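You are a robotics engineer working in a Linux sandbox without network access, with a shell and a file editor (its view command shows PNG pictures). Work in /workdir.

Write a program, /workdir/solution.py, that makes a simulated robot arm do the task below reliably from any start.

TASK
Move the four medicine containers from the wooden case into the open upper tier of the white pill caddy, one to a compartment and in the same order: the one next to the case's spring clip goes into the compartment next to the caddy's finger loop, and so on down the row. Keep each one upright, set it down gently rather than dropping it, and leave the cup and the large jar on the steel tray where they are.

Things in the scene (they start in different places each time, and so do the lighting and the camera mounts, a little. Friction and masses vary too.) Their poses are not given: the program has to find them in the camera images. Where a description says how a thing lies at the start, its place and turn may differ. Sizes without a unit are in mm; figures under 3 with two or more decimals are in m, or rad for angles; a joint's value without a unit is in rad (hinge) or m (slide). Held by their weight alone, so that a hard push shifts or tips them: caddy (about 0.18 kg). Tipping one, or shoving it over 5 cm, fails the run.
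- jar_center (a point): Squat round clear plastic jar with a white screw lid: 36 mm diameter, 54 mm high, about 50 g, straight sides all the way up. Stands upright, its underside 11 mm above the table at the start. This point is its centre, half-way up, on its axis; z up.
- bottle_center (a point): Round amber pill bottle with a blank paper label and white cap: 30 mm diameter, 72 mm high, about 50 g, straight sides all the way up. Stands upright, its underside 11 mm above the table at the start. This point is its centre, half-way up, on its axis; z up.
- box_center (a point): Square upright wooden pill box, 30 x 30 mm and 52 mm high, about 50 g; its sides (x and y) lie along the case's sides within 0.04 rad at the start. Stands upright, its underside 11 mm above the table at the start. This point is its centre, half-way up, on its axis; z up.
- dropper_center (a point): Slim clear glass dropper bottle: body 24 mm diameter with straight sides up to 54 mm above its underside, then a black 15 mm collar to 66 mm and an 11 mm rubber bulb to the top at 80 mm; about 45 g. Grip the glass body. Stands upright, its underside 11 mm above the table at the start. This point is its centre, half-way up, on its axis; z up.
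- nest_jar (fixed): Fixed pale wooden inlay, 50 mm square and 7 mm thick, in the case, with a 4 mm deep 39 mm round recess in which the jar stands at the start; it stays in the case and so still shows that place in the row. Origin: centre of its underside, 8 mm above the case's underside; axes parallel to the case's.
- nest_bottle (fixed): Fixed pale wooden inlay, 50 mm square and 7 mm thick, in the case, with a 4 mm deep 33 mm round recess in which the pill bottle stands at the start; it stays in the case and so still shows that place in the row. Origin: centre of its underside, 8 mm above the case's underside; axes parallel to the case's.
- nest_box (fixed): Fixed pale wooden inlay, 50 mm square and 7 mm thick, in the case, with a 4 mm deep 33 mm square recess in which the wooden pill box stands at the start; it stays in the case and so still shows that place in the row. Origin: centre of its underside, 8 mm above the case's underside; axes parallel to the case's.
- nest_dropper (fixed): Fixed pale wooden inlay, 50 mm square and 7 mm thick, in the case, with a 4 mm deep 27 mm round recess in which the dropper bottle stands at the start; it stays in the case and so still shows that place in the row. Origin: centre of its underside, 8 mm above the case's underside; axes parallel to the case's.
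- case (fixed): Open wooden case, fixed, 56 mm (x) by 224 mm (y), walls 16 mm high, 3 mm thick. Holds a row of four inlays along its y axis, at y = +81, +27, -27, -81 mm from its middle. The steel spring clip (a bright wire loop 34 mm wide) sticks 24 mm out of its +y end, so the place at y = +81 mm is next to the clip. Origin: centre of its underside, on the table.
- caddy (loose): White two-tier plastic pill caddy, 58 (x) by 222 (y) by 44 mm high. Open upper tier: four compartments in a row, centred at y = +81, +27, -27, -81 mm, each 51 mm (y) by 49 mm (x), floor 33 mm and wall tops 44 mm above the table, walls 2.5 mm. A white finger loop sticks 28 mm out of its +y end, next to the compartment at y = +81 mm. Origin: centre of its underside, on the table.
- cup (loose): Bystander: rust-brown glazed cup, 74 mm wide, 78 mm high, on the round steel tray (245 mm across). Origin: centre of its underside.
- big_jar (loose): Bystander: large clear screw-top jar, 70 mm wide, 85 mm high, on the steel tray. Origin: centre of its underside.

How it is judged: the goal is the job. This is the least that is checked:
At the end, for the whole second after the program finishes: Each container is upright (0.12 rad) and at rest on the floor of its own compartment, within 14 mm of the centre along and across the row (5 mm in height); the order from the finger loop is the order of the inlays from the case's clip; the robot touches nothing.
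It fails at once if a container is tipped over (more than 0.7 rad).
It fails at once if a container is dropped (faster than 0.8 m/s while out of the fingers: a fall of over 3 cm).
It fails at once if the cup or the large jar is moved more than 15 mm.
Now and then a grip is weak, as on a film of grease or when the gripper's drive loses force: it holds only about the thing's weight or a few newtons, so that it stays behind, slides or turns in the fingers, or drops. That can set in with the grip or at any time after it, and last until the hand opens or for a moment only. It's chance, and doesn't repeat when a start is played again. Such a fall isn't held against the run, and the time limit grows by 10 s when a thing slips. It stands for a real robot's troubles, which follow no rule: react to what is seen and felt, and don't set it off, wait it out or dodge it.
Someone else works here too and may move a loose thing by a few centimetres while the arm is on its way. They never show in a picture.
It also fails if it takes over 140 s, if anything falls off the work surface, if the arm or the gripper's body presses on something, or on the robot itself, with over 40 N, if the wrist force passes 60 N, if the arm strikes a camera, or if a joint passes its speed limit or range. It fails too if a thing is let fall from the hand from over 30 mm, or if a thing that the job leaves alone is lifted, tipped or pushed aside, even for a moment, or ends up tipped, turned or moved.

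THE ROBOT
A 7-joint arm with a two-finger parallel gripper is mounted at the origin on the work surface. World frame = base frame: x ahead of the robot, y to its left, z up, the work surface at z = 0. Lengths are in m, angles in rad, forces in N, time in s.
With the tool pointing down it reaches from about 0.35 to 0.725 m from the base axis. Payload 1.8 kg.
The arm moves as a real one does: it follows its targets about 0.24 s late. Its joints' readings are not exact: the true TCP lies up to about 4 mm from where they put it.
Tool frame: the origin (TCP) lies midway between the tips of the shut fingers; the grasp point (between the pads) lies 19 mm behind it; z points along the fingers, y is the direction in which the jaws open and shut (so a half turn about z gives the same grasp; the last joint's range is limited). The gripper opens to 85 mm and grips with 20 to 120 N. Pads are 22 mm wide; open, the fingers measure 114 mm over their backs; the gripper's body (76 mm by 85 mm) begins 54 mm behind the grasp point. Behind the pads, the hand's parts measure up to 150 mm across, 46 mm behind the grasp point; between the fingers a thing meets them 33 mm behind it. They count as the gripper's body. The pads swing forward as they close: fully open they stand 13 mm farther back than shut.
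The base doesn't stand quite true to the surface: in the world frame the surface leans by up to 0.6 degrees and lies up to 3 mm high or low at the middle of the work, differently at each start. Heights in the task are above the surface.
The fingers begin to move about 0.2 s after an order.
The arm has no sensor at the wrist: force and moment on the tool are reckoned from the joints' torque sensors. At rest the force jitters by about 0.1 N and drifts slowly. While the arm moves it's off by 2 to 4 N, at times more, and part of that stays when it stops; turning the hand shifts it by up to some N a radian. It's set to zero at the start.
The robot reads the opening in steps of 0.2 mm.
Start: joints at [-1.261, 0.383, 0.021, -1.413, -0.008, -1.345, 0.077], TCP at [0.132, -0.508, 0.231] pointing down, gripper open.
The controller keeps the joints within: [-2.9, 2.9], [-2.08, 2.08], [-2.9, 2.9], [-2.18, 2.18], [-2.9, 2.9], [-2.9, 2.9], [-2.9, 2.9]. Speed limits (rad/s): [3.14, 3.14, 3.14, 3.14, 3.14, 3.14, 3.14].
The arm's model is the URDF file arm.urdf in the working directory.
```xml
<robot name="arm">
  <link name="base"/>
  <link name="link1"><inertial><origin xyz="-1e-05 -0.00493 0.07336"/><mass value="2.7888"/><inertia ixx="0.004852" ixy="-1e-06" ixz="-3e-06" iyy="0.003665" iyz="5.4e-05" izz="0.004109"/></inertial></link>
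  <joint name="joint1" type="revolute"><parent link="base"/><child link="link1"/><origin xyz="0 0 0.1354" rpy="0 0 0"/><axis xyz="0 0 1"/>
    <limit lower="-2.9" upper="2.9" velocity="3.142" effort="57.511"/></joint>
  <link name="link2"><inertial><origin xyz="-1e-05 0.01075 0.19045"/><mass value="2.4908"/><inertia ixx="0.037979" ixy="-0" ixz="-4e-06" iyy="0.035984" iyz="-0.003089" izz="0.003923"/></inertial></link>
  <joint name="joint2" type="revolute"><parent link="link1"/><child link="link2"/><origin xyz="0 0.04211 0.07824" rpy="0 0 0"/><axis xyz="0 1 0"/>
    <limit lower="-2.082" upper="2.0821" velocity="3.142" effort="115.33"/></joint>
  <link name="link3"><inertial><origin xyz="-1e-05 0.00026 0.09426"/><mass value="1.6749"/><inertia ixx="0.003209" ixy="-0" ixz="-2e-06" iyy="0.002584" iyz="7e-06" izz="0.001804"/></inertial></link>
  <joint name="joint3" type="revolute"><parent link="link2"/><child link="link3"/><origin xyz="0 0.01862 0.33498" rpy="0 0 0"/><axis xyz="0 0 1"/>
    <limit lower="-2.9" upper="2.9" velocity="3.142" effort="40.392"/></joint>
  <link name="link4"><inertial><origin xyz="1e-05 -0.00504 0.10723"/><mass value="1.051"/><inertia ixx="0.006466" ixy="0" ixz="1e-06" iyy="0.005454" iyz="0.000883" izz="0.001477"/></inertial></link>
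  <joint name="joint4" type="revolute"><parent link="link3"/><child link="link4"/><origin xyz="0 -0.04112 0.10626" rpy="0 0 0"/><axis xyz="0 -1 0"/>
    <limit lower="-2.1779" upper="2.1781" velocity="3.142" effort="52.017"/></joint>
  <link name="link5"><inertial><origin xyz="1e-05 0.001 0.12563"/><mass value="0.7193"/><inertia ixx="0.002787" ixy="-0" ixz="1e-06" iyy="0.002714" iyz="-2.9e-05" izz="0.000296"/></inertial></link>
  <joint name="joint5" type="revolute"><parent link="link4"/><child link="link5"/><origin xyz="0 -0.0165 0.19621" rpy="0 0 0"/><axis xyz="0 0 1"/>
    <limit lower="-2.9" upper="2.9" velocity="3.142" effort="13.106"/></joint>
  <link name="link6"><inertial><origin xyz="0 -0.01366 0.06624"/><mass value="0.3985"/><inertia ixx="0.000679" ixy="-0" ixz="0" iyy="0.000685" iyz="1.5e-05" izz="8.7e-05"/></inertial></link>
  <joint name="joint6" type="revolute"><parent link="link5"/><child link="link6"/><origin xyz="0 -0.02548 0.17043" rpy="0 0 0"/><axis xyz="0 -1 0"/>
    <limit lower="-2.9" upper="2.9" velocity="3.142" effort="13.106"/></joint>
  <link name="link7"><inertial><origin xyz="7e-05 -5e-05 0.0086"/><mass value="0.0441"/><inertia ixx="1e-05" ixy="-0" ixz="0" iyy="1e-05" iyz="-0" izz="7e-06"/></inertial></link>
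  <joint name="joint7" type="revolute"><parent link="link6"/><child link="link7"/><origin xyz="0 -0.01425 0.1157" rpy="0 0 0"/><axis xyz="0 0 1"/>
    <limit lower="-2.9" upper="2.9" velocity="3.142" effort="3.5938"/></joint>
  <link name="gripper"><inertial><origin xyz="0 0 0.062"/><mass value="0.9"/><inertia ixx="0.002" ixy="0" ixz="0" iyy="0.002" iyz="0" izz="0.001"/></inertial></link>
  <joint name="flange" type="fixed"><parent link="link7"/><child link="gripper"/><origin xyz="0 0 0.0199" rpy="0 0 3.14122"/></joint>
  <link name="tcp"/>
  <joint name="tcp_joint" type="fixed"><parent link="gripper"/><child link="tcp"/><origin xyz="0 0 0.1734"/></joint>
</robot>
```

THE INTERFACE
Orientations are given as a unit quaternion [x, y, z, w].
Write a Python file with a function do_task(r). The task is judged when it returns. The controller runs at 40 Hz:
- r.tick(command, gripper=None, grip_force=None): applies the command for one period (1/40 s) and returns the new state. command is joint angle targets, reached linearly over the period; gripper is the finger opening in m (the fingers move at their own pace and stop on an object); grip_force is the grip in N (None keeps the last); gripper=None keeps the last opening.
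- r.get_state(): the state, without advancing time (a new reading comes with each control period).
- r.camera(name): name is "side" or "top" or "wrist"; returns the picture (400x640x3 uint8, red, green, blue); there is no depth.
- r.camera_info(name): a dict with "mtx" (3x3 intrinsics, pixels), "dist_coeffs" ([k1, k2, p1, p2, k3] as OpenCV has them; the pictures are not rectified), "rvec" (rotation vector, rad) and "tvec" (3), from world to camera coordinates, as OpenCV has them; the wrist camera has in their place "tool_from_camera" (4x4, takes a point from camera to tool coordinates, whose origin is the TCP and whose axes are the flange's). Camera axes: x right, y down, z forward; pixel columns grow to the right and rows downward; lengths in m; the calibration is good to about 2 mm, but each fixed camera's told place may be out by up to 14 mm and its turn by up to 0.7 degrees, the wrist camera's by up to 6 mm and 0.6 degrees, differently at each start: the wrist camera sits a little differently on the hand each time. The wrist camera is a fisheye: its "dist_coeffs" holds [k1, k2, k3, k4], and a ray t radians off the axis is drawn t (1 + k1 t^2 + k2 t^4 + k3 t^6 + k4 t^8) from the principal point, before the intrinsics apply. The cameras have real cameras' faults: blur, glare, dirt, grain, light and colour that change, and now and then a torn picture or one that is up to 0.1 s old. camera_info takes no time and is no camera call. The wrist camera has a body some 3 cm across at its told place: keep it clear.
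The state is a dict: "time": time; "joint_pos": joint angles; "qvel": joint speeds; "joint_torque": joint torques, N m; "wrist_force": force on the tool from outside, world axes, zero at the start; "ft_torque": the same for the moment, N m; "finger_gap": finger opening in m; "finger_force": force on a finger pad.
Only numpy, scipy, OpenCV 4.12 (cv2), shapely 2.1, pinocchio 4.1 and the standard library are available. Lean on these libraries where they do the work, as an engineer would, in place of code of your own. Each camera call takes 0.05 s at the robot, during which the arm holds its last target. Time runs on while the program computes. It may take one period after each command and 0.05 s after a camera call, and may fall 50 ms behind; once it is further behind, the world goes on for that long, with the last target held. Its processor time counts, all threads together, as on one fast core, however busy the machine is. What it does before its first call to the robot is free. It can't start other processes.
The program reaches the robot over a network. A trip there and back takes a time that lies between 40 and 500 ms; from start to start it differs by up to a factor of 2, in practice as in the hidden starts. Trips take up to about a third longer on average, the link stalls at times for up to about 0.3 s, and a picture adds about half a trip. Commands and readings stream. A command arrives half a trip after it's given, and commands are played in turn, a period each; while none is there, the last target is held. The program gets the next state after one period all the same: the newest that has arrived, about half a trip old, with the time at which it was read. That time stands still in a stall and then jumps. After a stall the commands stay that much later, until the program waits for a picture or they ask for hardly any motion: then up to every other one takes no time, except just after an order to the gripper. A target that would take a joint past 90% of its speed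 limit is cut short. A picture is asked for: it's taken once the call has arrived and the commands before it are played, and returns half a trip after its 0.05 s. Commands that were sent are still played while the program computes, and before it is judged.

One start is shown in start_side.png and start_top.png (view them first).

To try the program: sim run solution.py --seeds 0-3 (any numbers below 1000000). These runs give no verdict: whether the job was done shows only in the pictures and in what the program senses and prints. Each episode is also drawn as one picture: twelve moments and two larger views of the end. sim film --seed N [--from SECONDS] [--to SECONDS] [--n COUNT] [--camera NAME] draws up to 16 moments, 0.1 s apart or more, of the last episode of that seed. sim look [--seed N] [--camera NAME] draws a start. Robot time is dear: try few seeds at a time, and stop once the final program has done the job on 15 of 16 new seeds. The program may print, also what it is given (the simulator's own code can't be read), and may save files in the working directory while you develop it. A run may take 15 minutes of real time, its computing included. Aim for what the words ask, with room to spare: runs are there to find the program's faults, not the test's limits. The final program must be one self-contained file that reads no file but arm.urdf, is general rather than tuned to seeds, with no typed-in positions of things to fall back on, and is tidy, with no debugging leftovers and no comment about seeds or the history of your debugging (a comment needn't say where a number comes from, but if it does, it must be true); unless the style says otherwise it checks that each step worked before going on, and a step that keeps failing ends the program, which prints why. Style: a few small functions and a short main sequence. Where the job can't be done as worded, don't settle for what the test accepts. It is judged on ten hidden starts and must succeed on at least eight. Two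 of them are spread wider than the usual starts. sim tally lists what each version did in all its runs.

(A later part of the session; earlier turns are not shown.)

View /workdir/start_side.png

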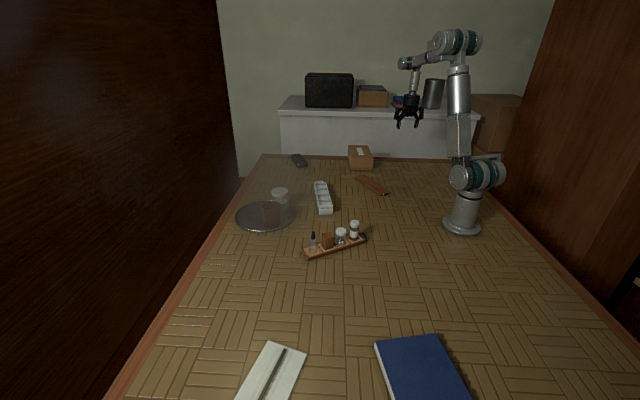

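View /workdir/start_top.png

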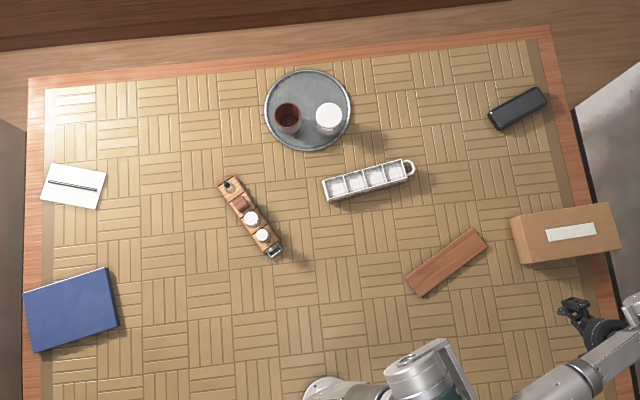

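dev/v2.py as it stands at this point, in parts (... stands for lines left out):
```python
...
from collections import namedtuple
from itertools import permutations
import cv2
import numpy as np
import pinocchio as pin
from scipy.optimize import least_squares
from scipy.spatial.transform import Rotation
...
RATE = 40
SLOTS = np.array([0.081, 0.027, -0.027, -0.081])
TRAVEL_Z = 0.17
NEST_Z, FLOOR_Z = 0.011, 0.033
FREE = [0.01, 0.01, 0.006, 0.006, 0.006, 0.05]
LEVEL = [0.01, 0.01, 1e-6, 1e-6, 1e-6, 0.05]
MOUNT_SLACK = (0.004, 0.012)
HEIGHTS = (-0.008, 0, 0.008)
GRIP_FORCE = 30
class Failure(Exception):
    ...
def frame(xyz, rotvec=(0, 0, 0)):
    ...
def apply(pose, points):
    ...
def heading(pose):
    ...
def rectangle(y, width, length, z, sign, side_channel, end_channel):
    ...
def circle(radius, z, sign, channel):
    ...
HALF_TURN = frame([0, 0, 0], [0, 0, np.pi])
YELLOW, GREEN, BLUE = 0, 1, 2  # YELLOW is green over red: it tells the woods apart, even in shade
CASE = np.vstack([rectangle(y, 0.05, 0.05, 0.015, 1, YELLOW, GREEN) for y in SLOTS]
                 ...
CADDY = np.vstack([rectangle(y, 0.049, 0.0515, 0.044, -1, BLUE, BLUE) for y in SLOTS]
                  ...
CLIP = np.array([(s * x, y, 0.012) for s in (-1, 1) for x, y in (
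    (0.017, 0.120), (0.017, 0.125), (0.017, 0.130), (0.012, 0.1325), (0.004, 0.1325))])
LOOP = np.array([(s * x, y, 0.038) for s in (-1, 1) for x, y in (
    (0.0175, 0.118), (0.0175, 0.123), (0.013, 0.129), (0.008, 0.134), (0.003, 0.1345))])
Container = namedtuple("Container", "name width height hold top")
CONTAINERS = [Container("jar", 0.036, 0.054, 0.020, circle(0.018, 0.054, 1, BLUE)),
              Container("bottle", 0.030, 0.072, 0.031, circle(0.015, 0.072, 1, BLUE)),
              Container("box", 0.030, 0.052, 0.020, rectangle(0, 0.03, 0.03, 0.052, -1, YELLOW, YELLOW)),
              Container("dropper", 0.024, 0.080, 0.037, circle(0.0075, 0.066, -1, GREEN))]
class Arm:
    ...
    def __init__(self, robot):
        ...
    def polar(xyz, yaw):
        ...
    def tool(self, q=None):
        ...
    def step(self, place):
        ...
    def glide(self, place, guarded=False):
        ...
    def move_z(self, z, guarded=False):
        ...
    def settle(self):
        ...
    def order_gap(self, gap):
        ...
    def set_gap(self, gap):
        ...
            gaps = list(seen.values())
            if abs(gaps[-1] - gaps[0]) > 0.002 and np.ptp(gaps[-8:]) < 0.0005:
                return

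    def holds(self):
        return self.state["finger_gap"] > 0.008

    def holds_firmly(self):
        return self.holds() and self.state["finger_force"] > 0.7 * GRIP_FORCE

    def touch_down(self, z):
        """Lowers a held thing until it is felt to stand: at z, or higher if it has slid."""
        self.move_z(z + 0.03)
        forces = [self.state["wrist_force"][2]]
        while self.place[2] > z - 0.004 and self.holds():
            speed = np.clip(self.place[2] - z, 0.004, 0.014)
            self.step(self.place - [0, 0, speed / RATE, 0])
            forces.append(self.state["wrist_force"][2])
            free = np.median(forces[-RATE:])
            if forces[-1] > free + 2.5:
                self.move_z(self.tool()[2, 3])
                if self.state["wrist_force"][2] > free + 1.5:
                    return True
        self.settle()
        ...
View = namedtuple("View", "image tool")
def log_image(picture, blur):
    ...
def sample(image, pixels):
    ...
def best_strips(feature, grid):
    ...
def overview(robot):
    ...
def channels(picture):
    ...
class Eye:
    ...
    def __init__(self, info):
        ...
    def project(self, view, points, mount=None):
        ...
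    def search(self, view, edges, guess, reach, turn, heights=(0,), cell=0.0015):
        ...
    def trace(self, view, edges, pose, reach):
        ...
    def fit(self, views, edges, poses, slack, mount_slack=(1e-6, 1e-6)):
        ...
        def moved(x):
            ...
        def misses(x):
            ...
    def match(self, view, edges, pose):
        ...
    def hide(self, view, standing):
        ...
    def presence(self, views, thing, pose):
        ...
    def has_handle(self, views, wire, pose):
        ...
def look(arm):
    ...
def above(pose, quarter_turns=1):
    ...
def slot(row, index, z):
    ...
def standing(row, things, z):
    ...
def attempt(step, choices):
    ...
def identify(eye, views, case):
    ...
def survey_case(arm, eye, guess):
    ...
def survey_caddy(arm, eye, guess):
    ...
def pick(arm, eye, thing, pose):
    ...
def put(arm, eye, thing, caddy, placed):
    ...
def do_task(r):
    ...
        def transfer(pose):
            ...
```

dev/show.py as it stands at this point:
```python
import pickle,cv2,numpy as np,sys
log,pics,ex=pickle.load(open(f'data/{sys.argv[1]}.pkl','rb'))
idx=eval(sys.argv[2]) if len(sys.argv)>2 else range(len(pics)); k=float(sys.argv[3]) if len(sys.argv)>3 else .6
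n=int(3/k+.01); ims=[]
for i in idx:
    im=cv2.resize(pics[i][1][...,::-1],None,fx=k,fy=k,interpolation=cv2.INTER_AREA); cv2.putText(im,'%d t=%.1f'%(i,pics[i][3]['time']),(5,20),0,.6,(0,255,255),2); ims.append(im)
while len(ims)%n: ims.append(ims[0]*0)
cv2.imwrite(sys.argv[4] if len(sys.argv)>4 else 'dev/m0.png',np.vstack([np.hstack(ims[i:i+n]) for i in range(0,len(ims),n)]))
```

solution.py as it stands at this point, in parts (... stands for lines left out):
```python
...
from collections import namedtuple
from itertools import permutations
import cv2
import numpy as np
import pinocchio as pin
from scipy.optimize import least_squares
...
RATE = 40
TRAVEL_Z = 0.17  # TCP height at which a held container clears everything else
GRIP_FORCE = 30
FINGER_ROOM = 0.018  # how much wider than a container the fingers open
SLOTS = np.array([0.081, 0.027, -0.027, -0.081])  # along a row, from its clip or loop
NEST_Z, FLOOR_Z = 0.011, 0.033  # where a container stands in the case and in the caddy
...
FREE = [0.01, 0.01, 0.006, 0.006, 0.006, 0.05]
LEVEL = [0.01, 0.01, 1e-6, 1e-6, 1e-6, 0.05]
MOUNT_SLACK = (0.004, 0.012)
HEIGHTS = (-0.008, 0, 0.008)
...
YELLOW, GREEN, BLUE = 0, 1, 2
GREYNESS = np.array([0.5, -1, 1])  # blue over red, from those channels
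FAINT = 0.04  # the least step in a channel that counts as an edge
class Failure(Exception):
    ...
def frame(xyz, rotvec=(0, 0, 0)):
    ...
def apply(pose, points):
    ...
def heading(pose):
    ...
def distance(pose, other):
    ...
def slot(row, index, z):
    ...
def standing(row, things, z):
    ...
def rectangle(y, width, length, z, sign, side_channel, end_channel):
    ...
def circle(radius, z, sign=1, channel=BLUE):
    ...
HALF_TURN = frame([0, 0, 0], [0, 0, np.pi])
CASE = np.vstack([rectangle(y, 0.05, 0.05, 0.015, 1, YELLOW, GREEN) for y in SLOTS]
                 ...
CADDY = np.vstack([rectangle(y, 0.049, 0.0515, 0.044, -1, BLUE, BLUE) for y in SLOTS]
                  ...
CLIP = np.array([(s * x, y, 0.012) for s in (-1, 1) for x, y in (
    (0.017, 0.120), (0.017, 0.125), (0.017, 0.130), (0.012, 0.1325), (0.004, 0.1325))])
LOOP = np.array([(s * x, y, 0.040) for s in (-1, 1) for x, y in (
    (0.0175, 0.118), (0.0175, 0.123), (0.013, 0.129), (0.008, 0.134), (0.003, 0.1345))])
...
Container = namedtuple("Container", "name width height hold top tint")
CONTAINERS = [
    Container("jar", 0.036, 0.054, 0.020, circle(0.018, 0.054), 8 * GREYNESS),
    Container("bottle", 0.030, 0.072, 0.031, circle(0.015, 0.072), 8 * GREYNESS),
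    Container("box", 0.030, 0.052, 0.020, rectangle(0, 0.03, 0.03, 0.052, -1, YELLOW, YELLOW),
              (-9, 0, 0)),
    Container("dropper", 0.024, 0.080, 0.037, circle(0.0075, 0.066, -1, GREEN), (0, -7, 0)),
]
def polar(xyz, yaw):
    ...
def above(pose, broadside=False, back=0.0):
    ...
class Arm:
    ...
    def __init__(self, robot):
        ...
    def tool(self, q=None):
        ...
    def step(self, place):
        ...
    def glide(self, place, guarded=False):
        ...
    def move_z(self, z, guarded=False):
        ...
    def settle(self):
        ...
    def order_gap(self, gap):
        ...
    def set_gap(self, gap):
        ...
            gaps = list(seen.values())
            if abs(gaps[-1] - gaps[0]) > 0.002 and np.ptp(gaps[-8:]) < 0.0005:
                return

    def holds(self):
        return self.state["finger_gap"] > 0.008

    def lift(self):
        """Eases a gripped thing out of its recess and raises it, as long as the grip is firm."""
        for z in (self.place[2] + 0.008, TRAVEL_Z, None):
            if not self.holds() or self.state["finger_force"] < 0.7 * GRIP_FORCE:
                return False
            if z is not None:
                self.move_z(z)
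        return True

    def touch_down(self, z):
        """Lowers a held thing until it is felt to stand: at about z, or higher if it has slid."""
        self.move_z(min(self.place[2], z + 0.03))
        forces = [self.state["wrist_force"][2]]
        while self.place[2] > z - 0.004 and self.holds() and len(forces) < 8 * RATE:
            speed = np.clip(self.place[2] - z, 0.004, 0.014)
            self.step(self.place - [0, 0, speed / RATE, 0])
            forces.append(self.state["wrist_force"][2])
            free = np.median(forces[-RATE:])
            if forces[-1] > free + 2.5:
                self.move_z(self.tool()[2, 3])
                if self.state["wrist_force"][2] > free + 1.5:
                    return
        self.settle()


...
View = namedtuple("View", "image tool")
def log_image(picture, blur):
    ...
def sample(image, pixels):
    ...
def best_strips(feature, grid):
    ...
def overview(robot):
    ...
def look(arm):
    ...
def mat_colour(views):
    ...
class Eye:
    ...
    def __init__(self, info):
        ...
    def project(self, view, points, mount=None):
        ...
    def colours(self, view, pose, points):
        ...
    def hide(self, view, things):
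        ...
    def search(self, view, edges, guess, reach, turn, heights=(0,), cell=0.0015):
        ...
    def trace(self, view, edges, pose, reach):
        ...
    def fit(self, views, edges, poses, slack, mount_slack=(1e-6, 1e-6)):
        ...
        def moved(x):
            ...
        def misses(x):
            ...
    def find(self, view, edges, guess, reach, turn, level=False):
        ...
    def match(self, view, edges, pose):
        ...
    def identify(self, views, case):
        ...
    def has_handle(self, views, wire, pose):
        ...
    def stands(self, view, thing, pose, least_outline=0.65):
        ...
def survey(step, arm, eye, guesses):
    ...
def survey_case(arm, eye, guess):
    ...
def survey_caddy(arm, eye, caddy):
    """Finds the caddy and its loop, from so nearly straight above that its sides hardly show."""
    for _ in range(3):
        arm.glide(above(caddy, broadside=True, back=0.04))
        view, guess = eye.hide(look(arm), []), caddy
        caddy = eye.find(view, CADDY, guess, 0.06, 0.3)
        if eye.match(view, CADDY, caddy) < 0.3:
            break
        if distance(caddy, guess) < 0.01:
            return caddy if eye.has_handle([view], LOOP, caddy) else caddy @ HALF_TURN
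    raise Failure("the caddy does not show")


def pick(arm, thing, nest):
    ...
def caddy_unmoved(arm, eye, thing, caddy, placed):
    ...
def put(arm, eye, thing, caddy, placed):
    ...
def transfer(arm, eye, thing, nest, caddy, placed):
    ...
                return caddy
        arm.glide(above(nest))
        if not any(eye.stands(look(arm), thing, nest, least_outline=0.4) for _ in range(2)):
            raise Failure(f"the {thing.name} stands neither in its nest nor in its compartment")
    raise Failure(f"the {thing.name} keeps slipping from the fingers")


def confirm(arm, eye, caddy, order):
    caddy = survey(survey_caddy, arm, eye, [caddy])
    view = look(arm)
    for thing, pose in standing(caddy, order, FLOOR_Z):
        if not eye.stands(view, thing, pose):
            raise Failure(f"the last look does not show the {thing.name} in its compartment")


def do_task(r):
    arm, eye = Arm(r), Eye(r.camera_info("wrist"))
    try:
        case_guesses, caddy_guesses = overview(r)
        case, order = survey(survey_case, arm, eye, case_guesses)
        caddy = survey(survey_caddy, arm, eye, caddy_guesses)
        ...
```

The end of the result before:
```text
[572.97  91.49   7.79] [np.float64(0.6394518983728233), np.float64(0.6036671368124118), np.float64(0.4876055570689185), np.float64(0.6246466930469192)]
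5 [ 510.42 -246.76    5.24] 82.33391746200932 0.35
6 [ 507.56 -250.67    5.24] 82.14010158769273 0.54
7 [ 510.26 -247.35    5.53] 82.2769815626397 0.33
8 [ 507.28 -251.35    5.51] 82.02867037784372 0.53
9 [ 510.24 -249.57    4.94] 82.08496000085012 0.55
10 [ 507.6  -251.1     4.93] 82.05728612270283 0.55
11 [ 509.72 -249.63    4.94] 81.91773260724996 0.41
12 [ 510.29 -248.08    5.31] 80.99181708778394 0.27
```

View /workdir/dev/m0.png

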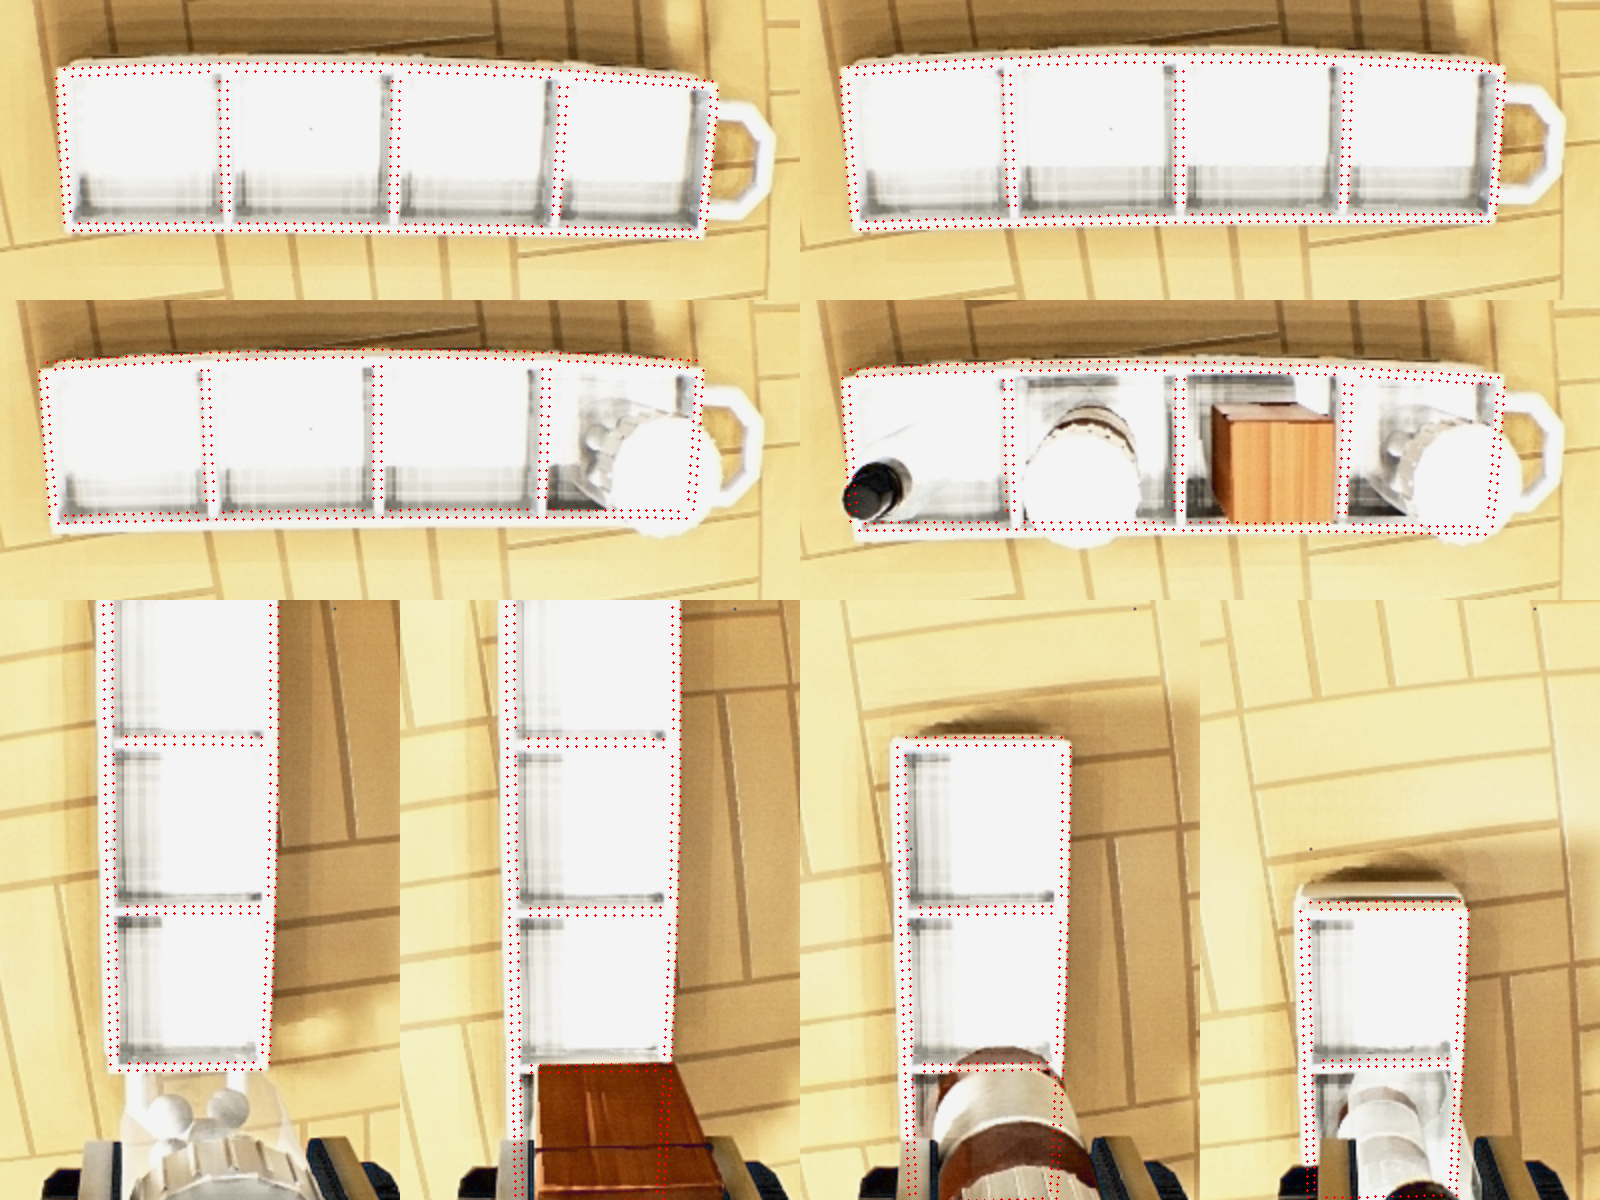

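```bash
cd /workdir; python3 - <<'E'
s=open('solution.py').read()
s=s.replace("CADDY, caddy) < 0.3:","CADDY, caddy) < 0.2:").replace("< 0.0045","< 0.0055")
a=s.index("    def lift(self)");b=s.index("    def touch_down")
s=s[:a]+'''    def holds_firmly(self):
        return self.holds() and self.state["finger_force"] > 0.7 * GRIP_FORCE

    def lift(self):
        """Eases a gripped thing out of its recess and raises it, as long as the grip is firm."""
        for z in (self.place[2] + 0.008, TRAVEL_Z):
            if not self.holds_firmly():
                return False
            self.move_z(z)
        return self.holds_firmly()

'''+s[b:]
open('solution.py','w').write(s)
E
sim run solution.py --seeds 1000-1007 | grep -v printed
```

```text
seed 1000: ran (82.02 s, 1.51 s of it while the program computed)
  peaks (forces smoothed over 0.04 s; joint_speed as a share of its limit): {'wrist_N': 8.04, 'joint_speed': 0.7}; upsets: ['caddy was moved 30 mm at 10.6 s']
    Setback: no firm hold on the dropper
    Done. From the finger loop: jar, bottle, box, dropper
seed 1001: ran (78.74 s, 1.5 s of it while the program computed)
  peaks (forces smoothed over 0.04 s; joint_speed as a share of its limit): {'wrist_N': 7.7, 'joint_speed': 0.64}; upsets: ['caddy was moved 31 mm at 12.3 s']
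    Done. From the finger loop: box, bottle, jar, dropper
seed 1002: ran (84.05 s, 1.89 s of it while the program computed)
  peaks (forces smoothed over 0.04 s; joint_speed as a share of its limit): {'wrist_N': 8.31, 'joint_speed': 0.71}
    Setback: no firm hold on the jar
    Done. From the finger loop: box, dropper, bottle, jar
seed 1003: ran (79.56 s, 2.01 s of it while the program computed)
  peaks (forces smoothed over 0.04 s; joint_speed as a share of its limit): {'wrist_N': 8.73, 'joint_speed': 0.75}; upsets: ['caddy was moved 34 mm at 2.3 s']
    Done. From the finger loop: dropper, jar, box, bottle
seed 1004: ran (77.73 s, 1.77 s of it while the program computed)
  peaks (forces smoothed over 0.04 s; joint_speed as a share of its limit): {'wrist_N': 7.35, 'joint_speed': 0.63}; upsets: ['caddy was moved 32 mm at 2.1 s']
    Stopped: the last look does not show the jar in its compartment
seed 1005: ran (78.91 s, 1.88 s of it while the program computed)
  peaks (forces smoothed over 0.04 s; joint_speed as a share of its limit): {'wrist_N': 7.66, 'joint_speed': 0.73}
    Done. From the finger loop: bottle, dropper, jar, box
seed 1006: ran (76.53 s, 1.69 s of it while the program computed)
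  peaks (forces smoothed over 0.04 s; joint_speed as a share of its limit): {'wrist_N': 8.17, 'joint_speed': 0.74}; upsets: ['caddy was moved 27 mm at 11.5 s']
    Done. From the finger loop: box, dropper, bottle, jar
seed 1007: ran (77.86 s, 1.83 s of it while the program computed)
  peaks (forces smoothed over 0.04 s; joint_speed as a share of its limit): {'wrist_N': 7.79, 'joint_speed': 0.67}; upsets: ['caddy was moved 19 mm at 11.3 s']
    Done. From the finger loop: bottle, box, dropper, jar
seed 1000 drawn, picture: /workdir/pics/film_41_1000.png
seed 1001 drawn, picture: /workdir/pics/film_41_1001.png
seed 1002 drawn, picture: /workdir/pics/film_41_1002.png
seed 1003 drawn, picture: /workdir/pics/film_41_1003.png
seed 1004 drawn, picture: /workdir/pics/film_41_1004.png
seed 1005 drawn, picture: /workdir/pics/film_41_1005.png
seed 1006 drawn, picture: /workdir/pics/film_41_1006.png
seed 1007 drawn, picture: /workdir/pics/film_41_1007.png
8 run
```

```bash
cd /workdir; cat > dev/ends.py <<'E'
import sys,cv2,glob,subprocess,numpy as np,os
T=[]
for s in eval(sys.argv[1]):
    f=max(glob.glob(f'pics/film_*_{s}.png'),key=os.path.getmtime); im=cv2.imread(f)
    p=subprocess.run(['sim','look','--seed',str(s),'--camera','top'],capture_output=True,text=True).stdout.split()[-1]
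    a=cv2.resize(cv2.imread(p)[80:290,140:500],(480,280),interpolation=cv2.INTER_CUBIC); b=cv2.resize(im[740:950,120:540],(560,280),interpolation=cv2.INTER_CUBIC)
    cv2.putText(a,str(s),(5,22),0,.8,(0,0,255),2);T.append(np.hstack([a,b]))
cv2.imwrite('dev/m0.png',np.vstack([np.hstack(T[i:i+2]) for i in range(0,len(T),2)]))
E
python3 dev/ends.py 'range(1000,1008)'
```

View /workdir/dev/m0.png

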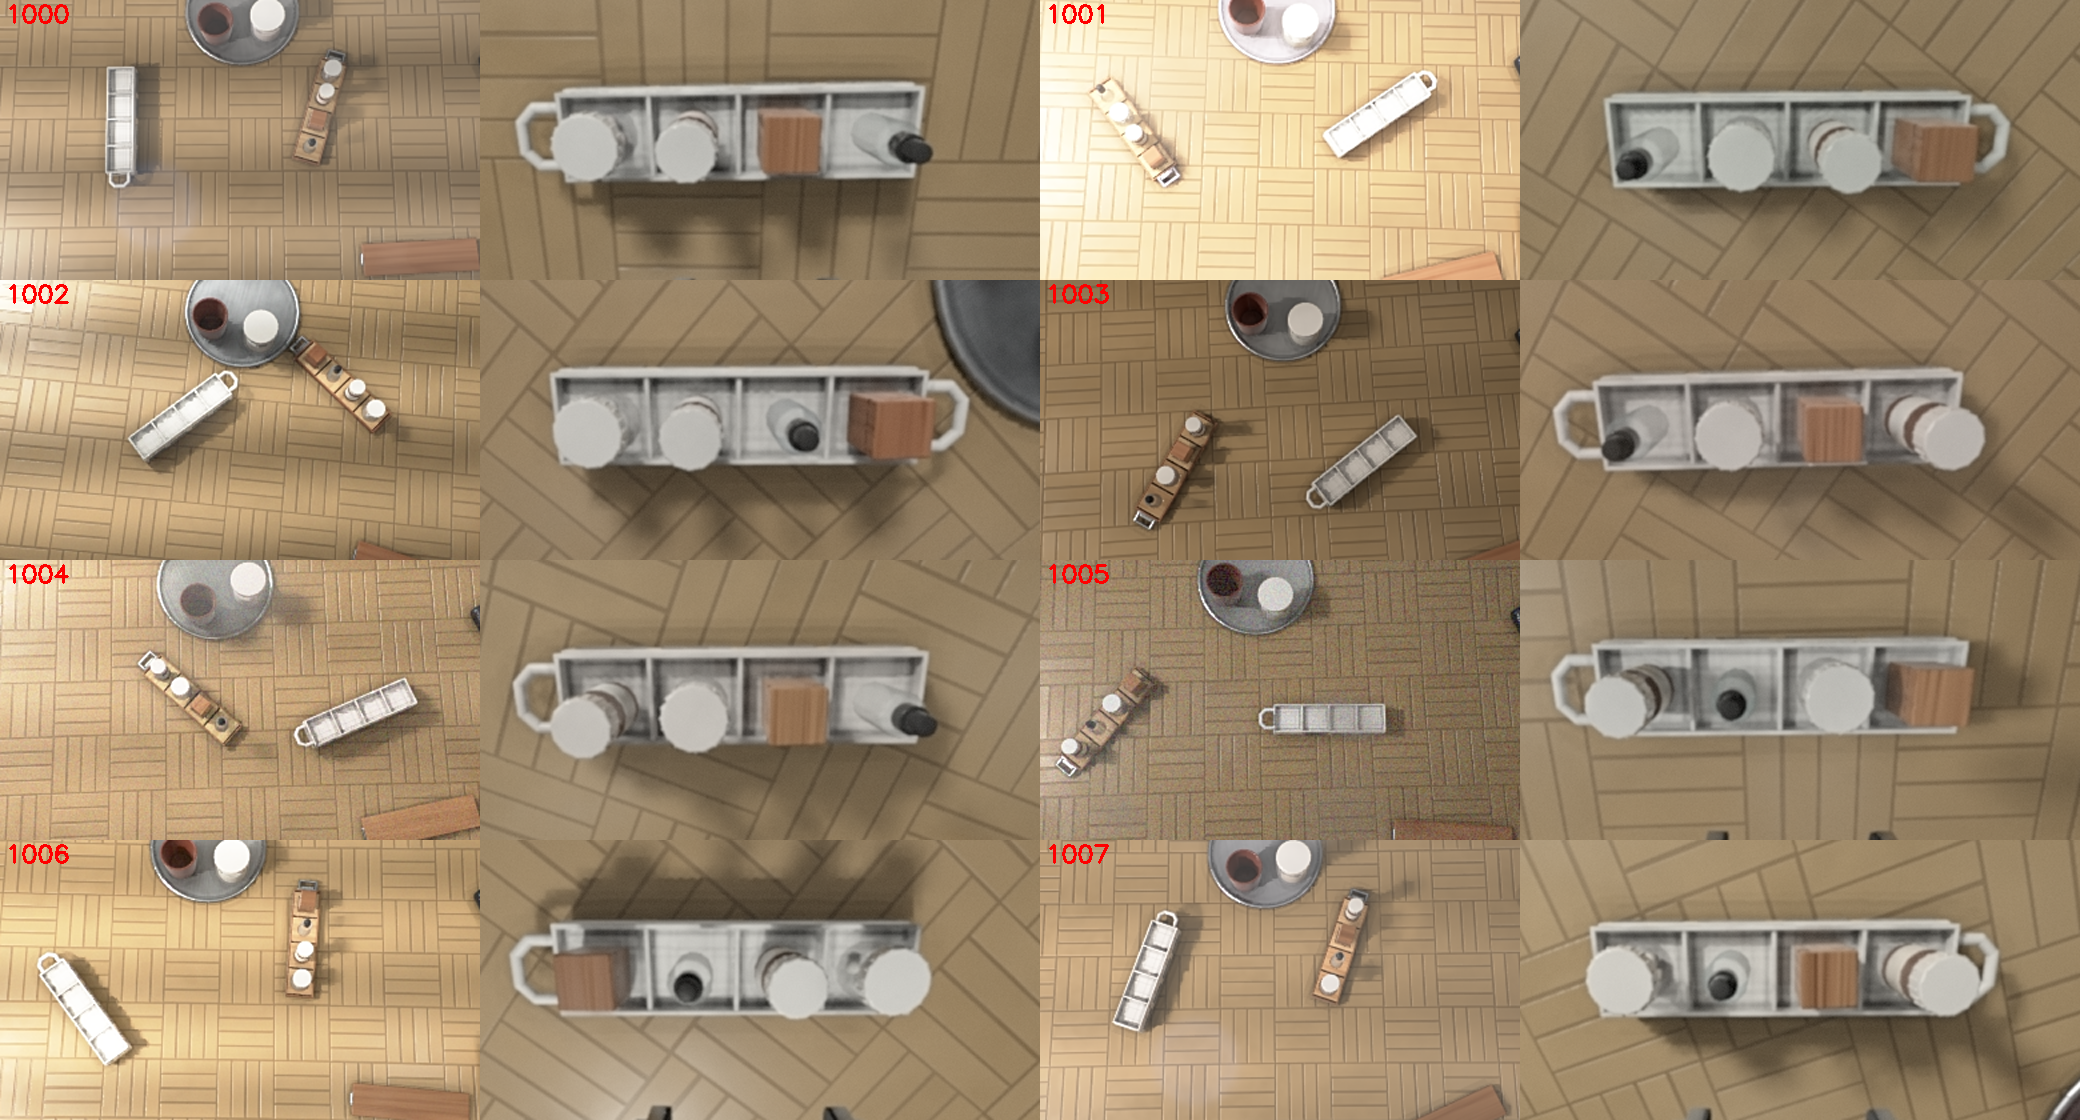

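```bash
cd /workdir; python3 - <<'E'
s=open('solution.py').read()
s=s.replace('''def confirm(arm, eye, caddy, order):
    caddy = survey(survey_caddy, arm, eye, [caddy])
    view = look(arm)
    for thing, pose in standing(caddy, order, FLOOR_Z):
        if not eye.stands(view, thing, pose):
''','''def confirm(arm, eye, caddy, order):
    """Checks the filled caddy, also at a slant, where white lids stand out better."""
    caddy = survey(survey_caddy, arm, eye, [caddy])
    views = [look(arm)]
    arm.glide(above(caddy, broadside=True))
    views.append(look(arm))
    for thing, pose in standing(caddy, order, FLOOR_Z):
        if not any(eye.stands(view, thing, pose) for view in views):
''')
open('solution.py','w').write(s)
E
sim run solution.py --seeds 2000-2007 | grep -v -e printed -e drawn; python3 dev/ends.py 'range(2000,2008)'
```

View /workdir/dev/m0.png

```text
seed 2000: ran (77.36 s, 1.56 s of it while the program computed)
  peaks (forces smoothed over 0.04 s; joint_speed as a share of its limit): {'wrist_N': 9.33, 'joint_speed': 0.66}; upsets: ['caddy was moved 18 mm at 9.9 s']
    Done. From the finger loop: box, dropper, jar, bottle
seed 2001: ran (80.95 s, 1.22 s of it while the program computed)
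  peaks (forces smoothed over 0.04 s; joint_speed as a share of its limit): {'wrist_N': 10.4, 'joint_speed': 0.77}
    Done. From the finger loop: jar, box, bottle, dropper
seed 2002: ran (78.08 s, 1.63 s of it while the program computed)
  peaks (forces smoothed over 0.04 s; joint_speed as a share of its limit): {'wrist_N': 7.62, 'joint_speed': 0.67}
    Done. From the finger loop: jar, box, dropper, bottle
seed 2003: ran (80.3 s, 1.76 s of it while the program computed)
  peaks (forces smoothed over 0.04 s; joint_speed as a share of its limit): {'wrist_N': 7.94, 'joint_speed': 0.76}
    Done. From the finger loop: box, bottle, dropper, jar
seed 2004: ran (86.19 s, 1.79 s of it while the program computed)
  peaks (forces smoothed over 0.04 s; joint_speed as a share of its limit): {'wrist_N': 7.71, 'joint_speed': 0.65}; upsets: ['caddy was moved 35 mm at 10.3 s']
    Setback: no firm hold on the dropper
    Setback: no firm hold on the bottle
    Done. From the finger loop: box, dropper, bottle, jar
seed 2005: ran (77.99 s, 1.86 s of it while the program computed)
  peaks (forces smoothed over 0.04 s; joint_speed as a share of its limit): {'wrist_N': 9.44, 'joint_speed': 0.63}; upsets: ['caddy was moved 27 mm at 11.4 s']
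    Done. From the finger loop: bottle, dropper, jar, box
seed 2006: ran (86.61 s, 2.29 s of it while the program computed)
  peaks (forces smoothed over 0.04 s; joint_speed as a share of its limit): {'wrist_N': 9.22, 'joint_speed': 0.67}; upsets: ['caddy was moved 24 mm at 2.7 s']
    Setback: no firm hold on the bottle
    Done. From the finger loop: box, jar, bottle, dropper
seed 2007: ran (76.68 s, 2.01 s of it while the program computed)
  peaks (forces smoothed over 0.04 s; joint_speed as a share of its limit): {'wrist_N': 9.68, 'joint_speed': 0.67}; upsets: ['caddy was moved 34 mm at 11.3 s']
    Done. From the finger loop: dropper, jar, bottle, box
8 run
```

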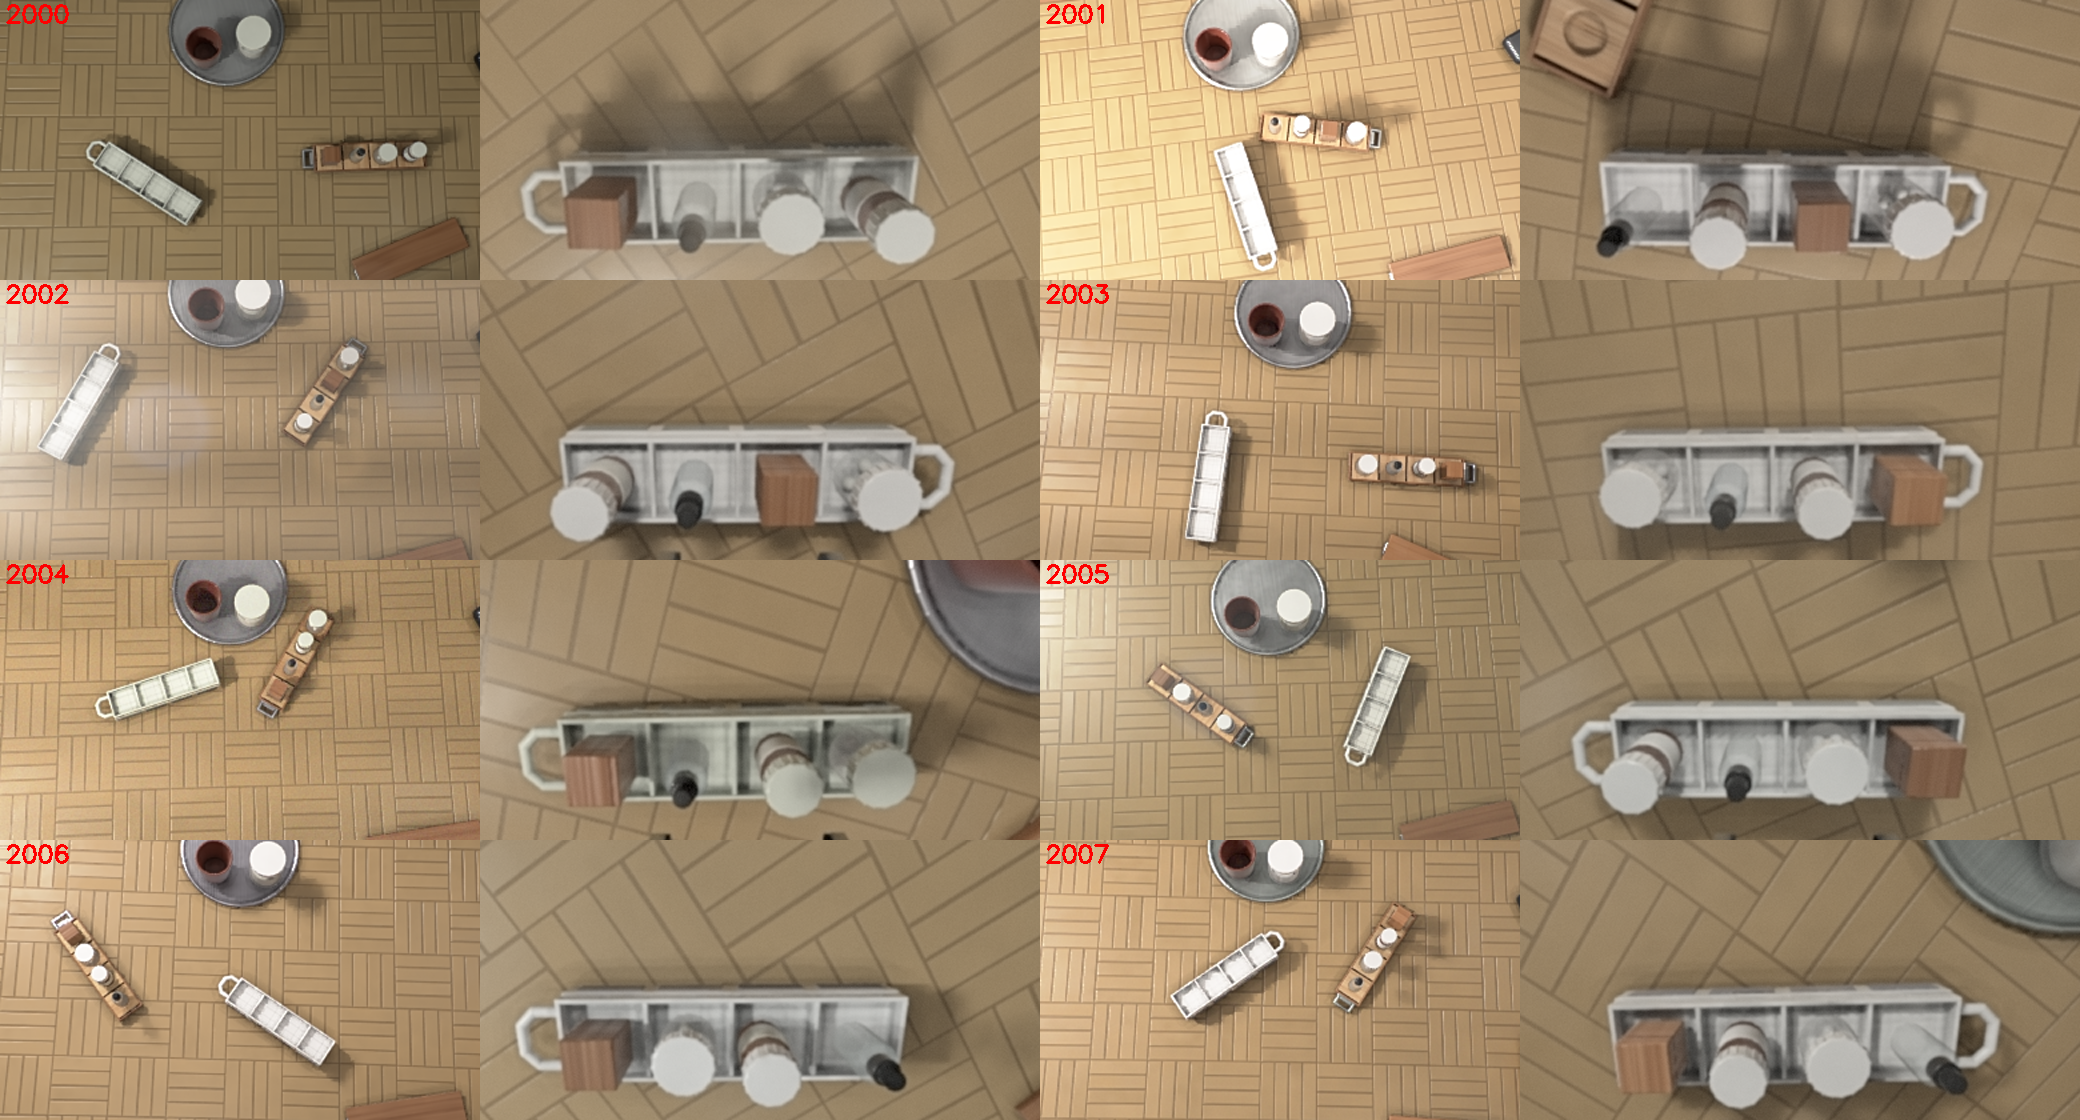

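```bash
cd /workdir; sim run solution.py --seeds 2008-2015 | grep -v -e printed -e drawn; python3 dev/ends.py 'range(2008,2016)'; sim tally solution.py | tail -8; wc -l solution.py; awk 'length>100' solution.py; grep -n "print(" solution.py
```

View /workdir/dev/m0.png

```text
seed 2008: ran (82.68 s, 1.99 s of it while the program computed)
  peaks (forces smoothed over 0.04 s; joint_speed as a share of its limit): {'wrist_N': 11.32, 'joint_speed': 0.7}
    Done. From the finger loop: jar, bottle, dropper, box
seed 2009: ran (81.75 s, 2.07 s of it while the program computed)
  peaks (forces smoothed over 0.04 s; joint_speed as a share of its limit): {'wrist_N': 9.66, 'joint_speed': 0.76}; upsets: ['caddy was moved 31 mm at 2.4 s']
    Setback: no firm hold on the box
    Done. From the finger loop: box, bottle, dropper, jar
seed 2010: ran (81.72 s, 1.95 s of it while the program computed)
  peaks (forces smoothed over 0.04 s; joint_speed as a share of its limit): {'wrist_N': 7.98, 'joint_speed': 0.65}
    Setback: the caddy may have moved
    Done. From the finger loop: jar, dropper, bottle, box
seed 2011: ran (77.08 s, 1.6 s of it while the program computed)
  peaks (forces smoothed over 0.04 s; joint_speed as a share of its limit): {'wrist_N': 7.15, 'joint_speed': 0.71}; upsets: ['caddy was moved 30 mm at 11.1 s']
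    Done. From the finger loop: dropper, jar, box, bottle
seed 2012: ran (87.19 s, 1.58 s of it while the program computed)
  peaks (forces smoothed over 0.04 s; joint_speed as a share of its limit): {'wrist_N': 7.36, 'joint_speed': 0.63}
    Setback: no firm hold on the dropper
    Setback: no firm hold on the bottle
    Done. From the finger loop: dropper, jar, box, bottle
seed 2013: ran (81.77 s, 1.81 s of it while the program computed)
  peaks (forces smoothed over 0.04 s; joint_speed as a share of its limit): {'wrist_N': 8.72, 'joint_speed': 0.76}; upsets: ['caddy was moved 24 mm at 12.8 s']
    Done. From the finger loop: box, jar, bottle, dropper
seed 2014: ran (78.02 s, 1.74 s of it while the program computed)
  peaks (forces smoothed over 0.04 s; joint_speed as a share of its limit): {'wrist_N': 7.11, 'joint_speed': 0.77}; upsets: ['caddy was moved 28 mm at 2.5 s']
    Done. From the finger loop: box, bottle, jar, dropper
seed 2015: ran (90.77 s, 2.52 s of it while the program computed)
  peaks (forces smoothed over 0.04 s; joint_speed as a share of its limit): {'wrist_N': 6.99, 'joint_speed': 0.79}; upsets: ['caddy was moved 31 mm at 3.1 s']
    Setback: the case does not show
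    Setback: the four containers do not show in the case
    Setback: no firm hold on the bottle
    Done. From the finger loop: bottle, dropper, box, jar
8 run
version 2, dev/p1.py: 1 runs, on seeds 1; peak wrist force 1 N, highest fall 0 mm, largest shift of a thing to be left alone 0 mm
version 3, dev/p2.py: 8 runs, on seeds 2,9,11,23,39,47,56,65; peak wrist force 2 N, highest fall 0 mm, largest shift of a thing to be left alone 0 mm
version 4, dev/w.py: 3 runs, on seeds 0-2; peak wrist force 9 N, highest fall 0 mm, largest shift of a thing to be left alone 0 mm
version 5, dev/w.py: 6 runs, on seeds 0,3-7; peak wrist force 14 N, highest fall 3 mm, largest shift of a thing to be left alone 0 mm
version 6, dev/w.py: 8 runs, on seeds 8-15; peak wrist force 9 N, highest fall 0 mm, largest shift of a thing to be left alone 0 mm
version 7, dev/w.py: 6 runs, on seeds 0,8,12-13,23,65; peak wrist force 12 N, highest fall 0 mm, largest shift of a thing to be left alone 0 mm
version 8, solution.py: 8 runs, on seeds 1000-1007; peak wrist force 9 N, highest fall 0 mm, largest shift of a thing to be left alone 0 mm
version 9, solution.py as it stands: 16 runs, on seeds 2000-2015; peak wrist force 11 N, highest fall 0 mm, largest shift of a thing to be left alone 0 mm
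544 solution.py
419:            print(f"Setback: {reason}")
468:        print(f"Setback: no firm hold on the {thing.name}")
505:        print("Setback: the caddy may have moved")
542:        print("Done. From the finger loop:", ", ".join(thing.name for thing in order))
544:        print(f"Stopped: {failure}")
```

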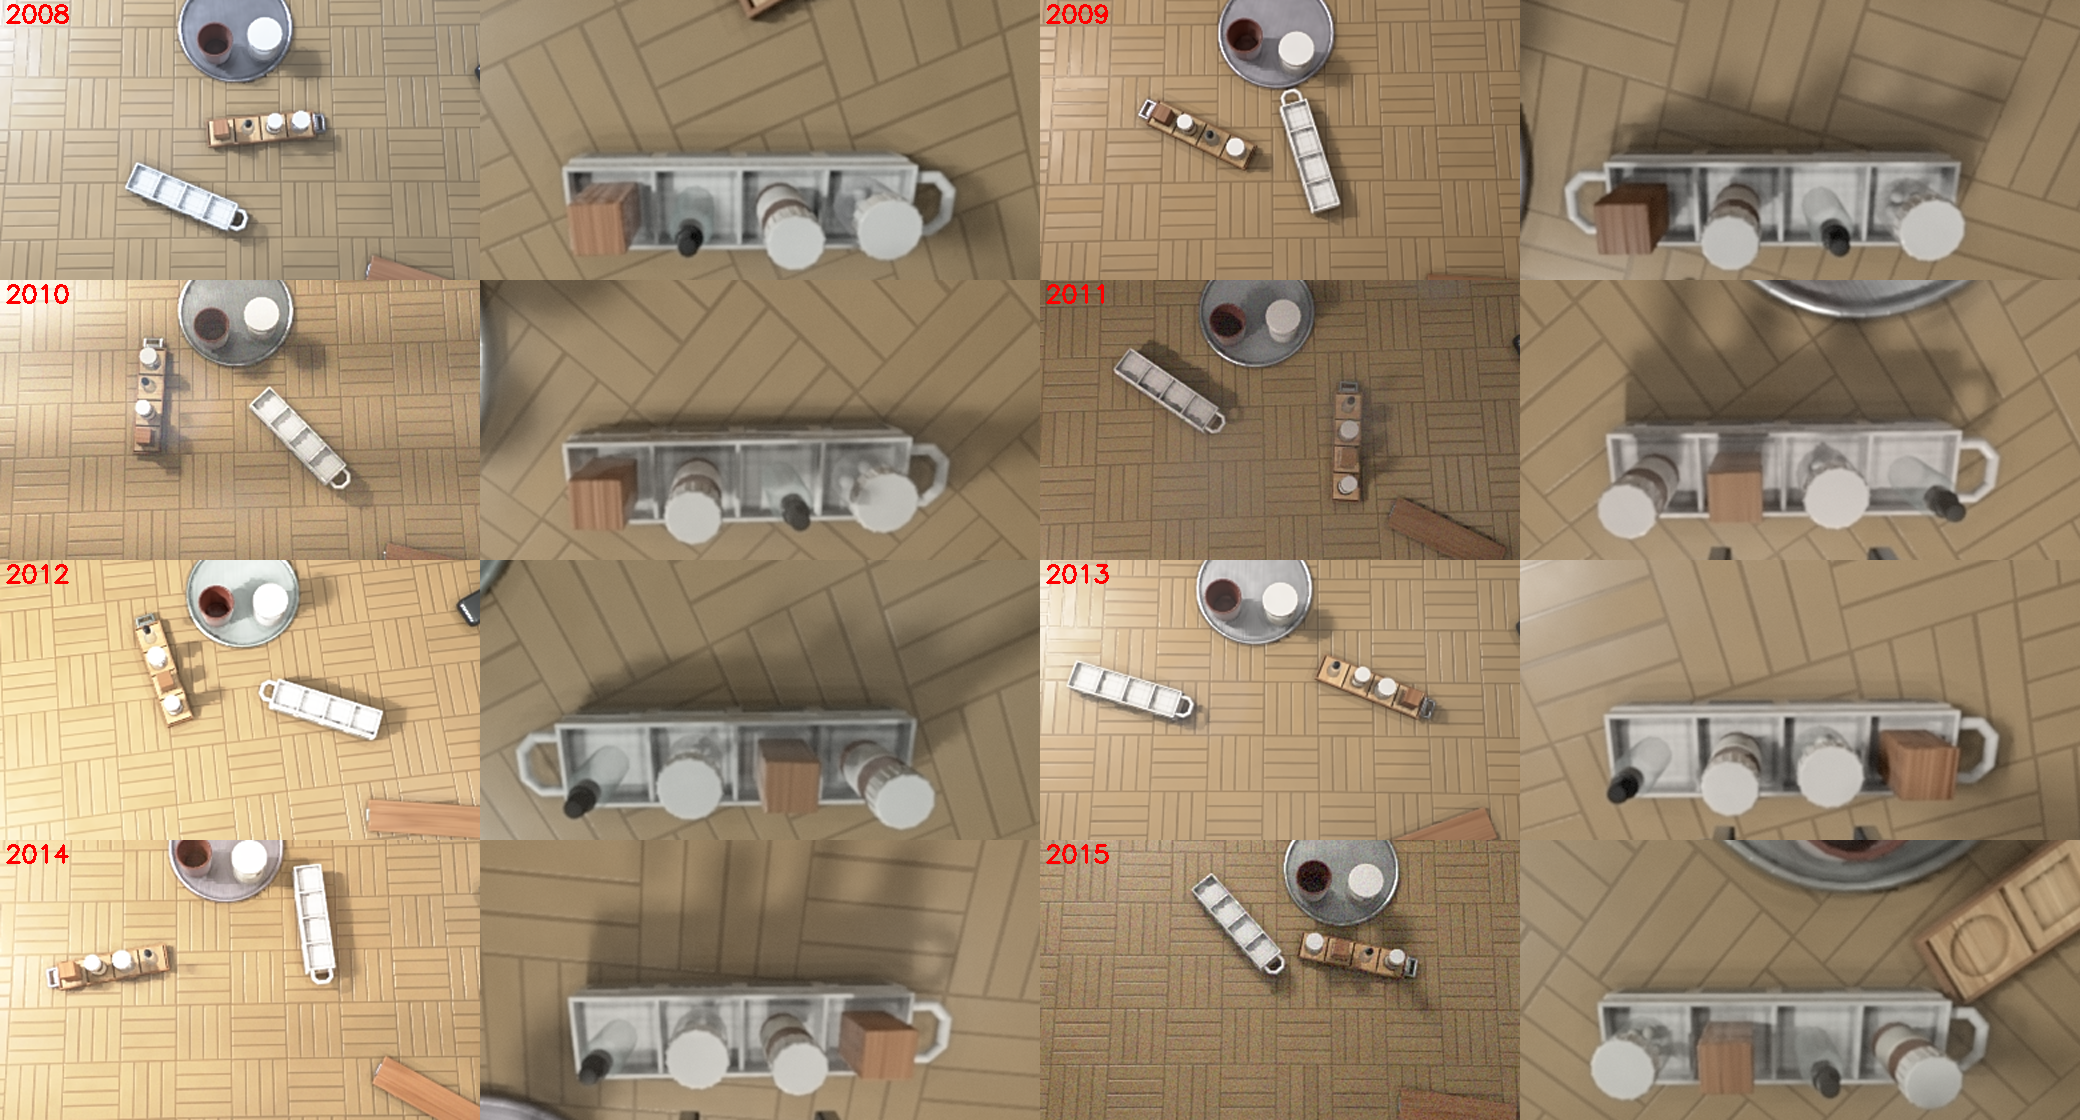

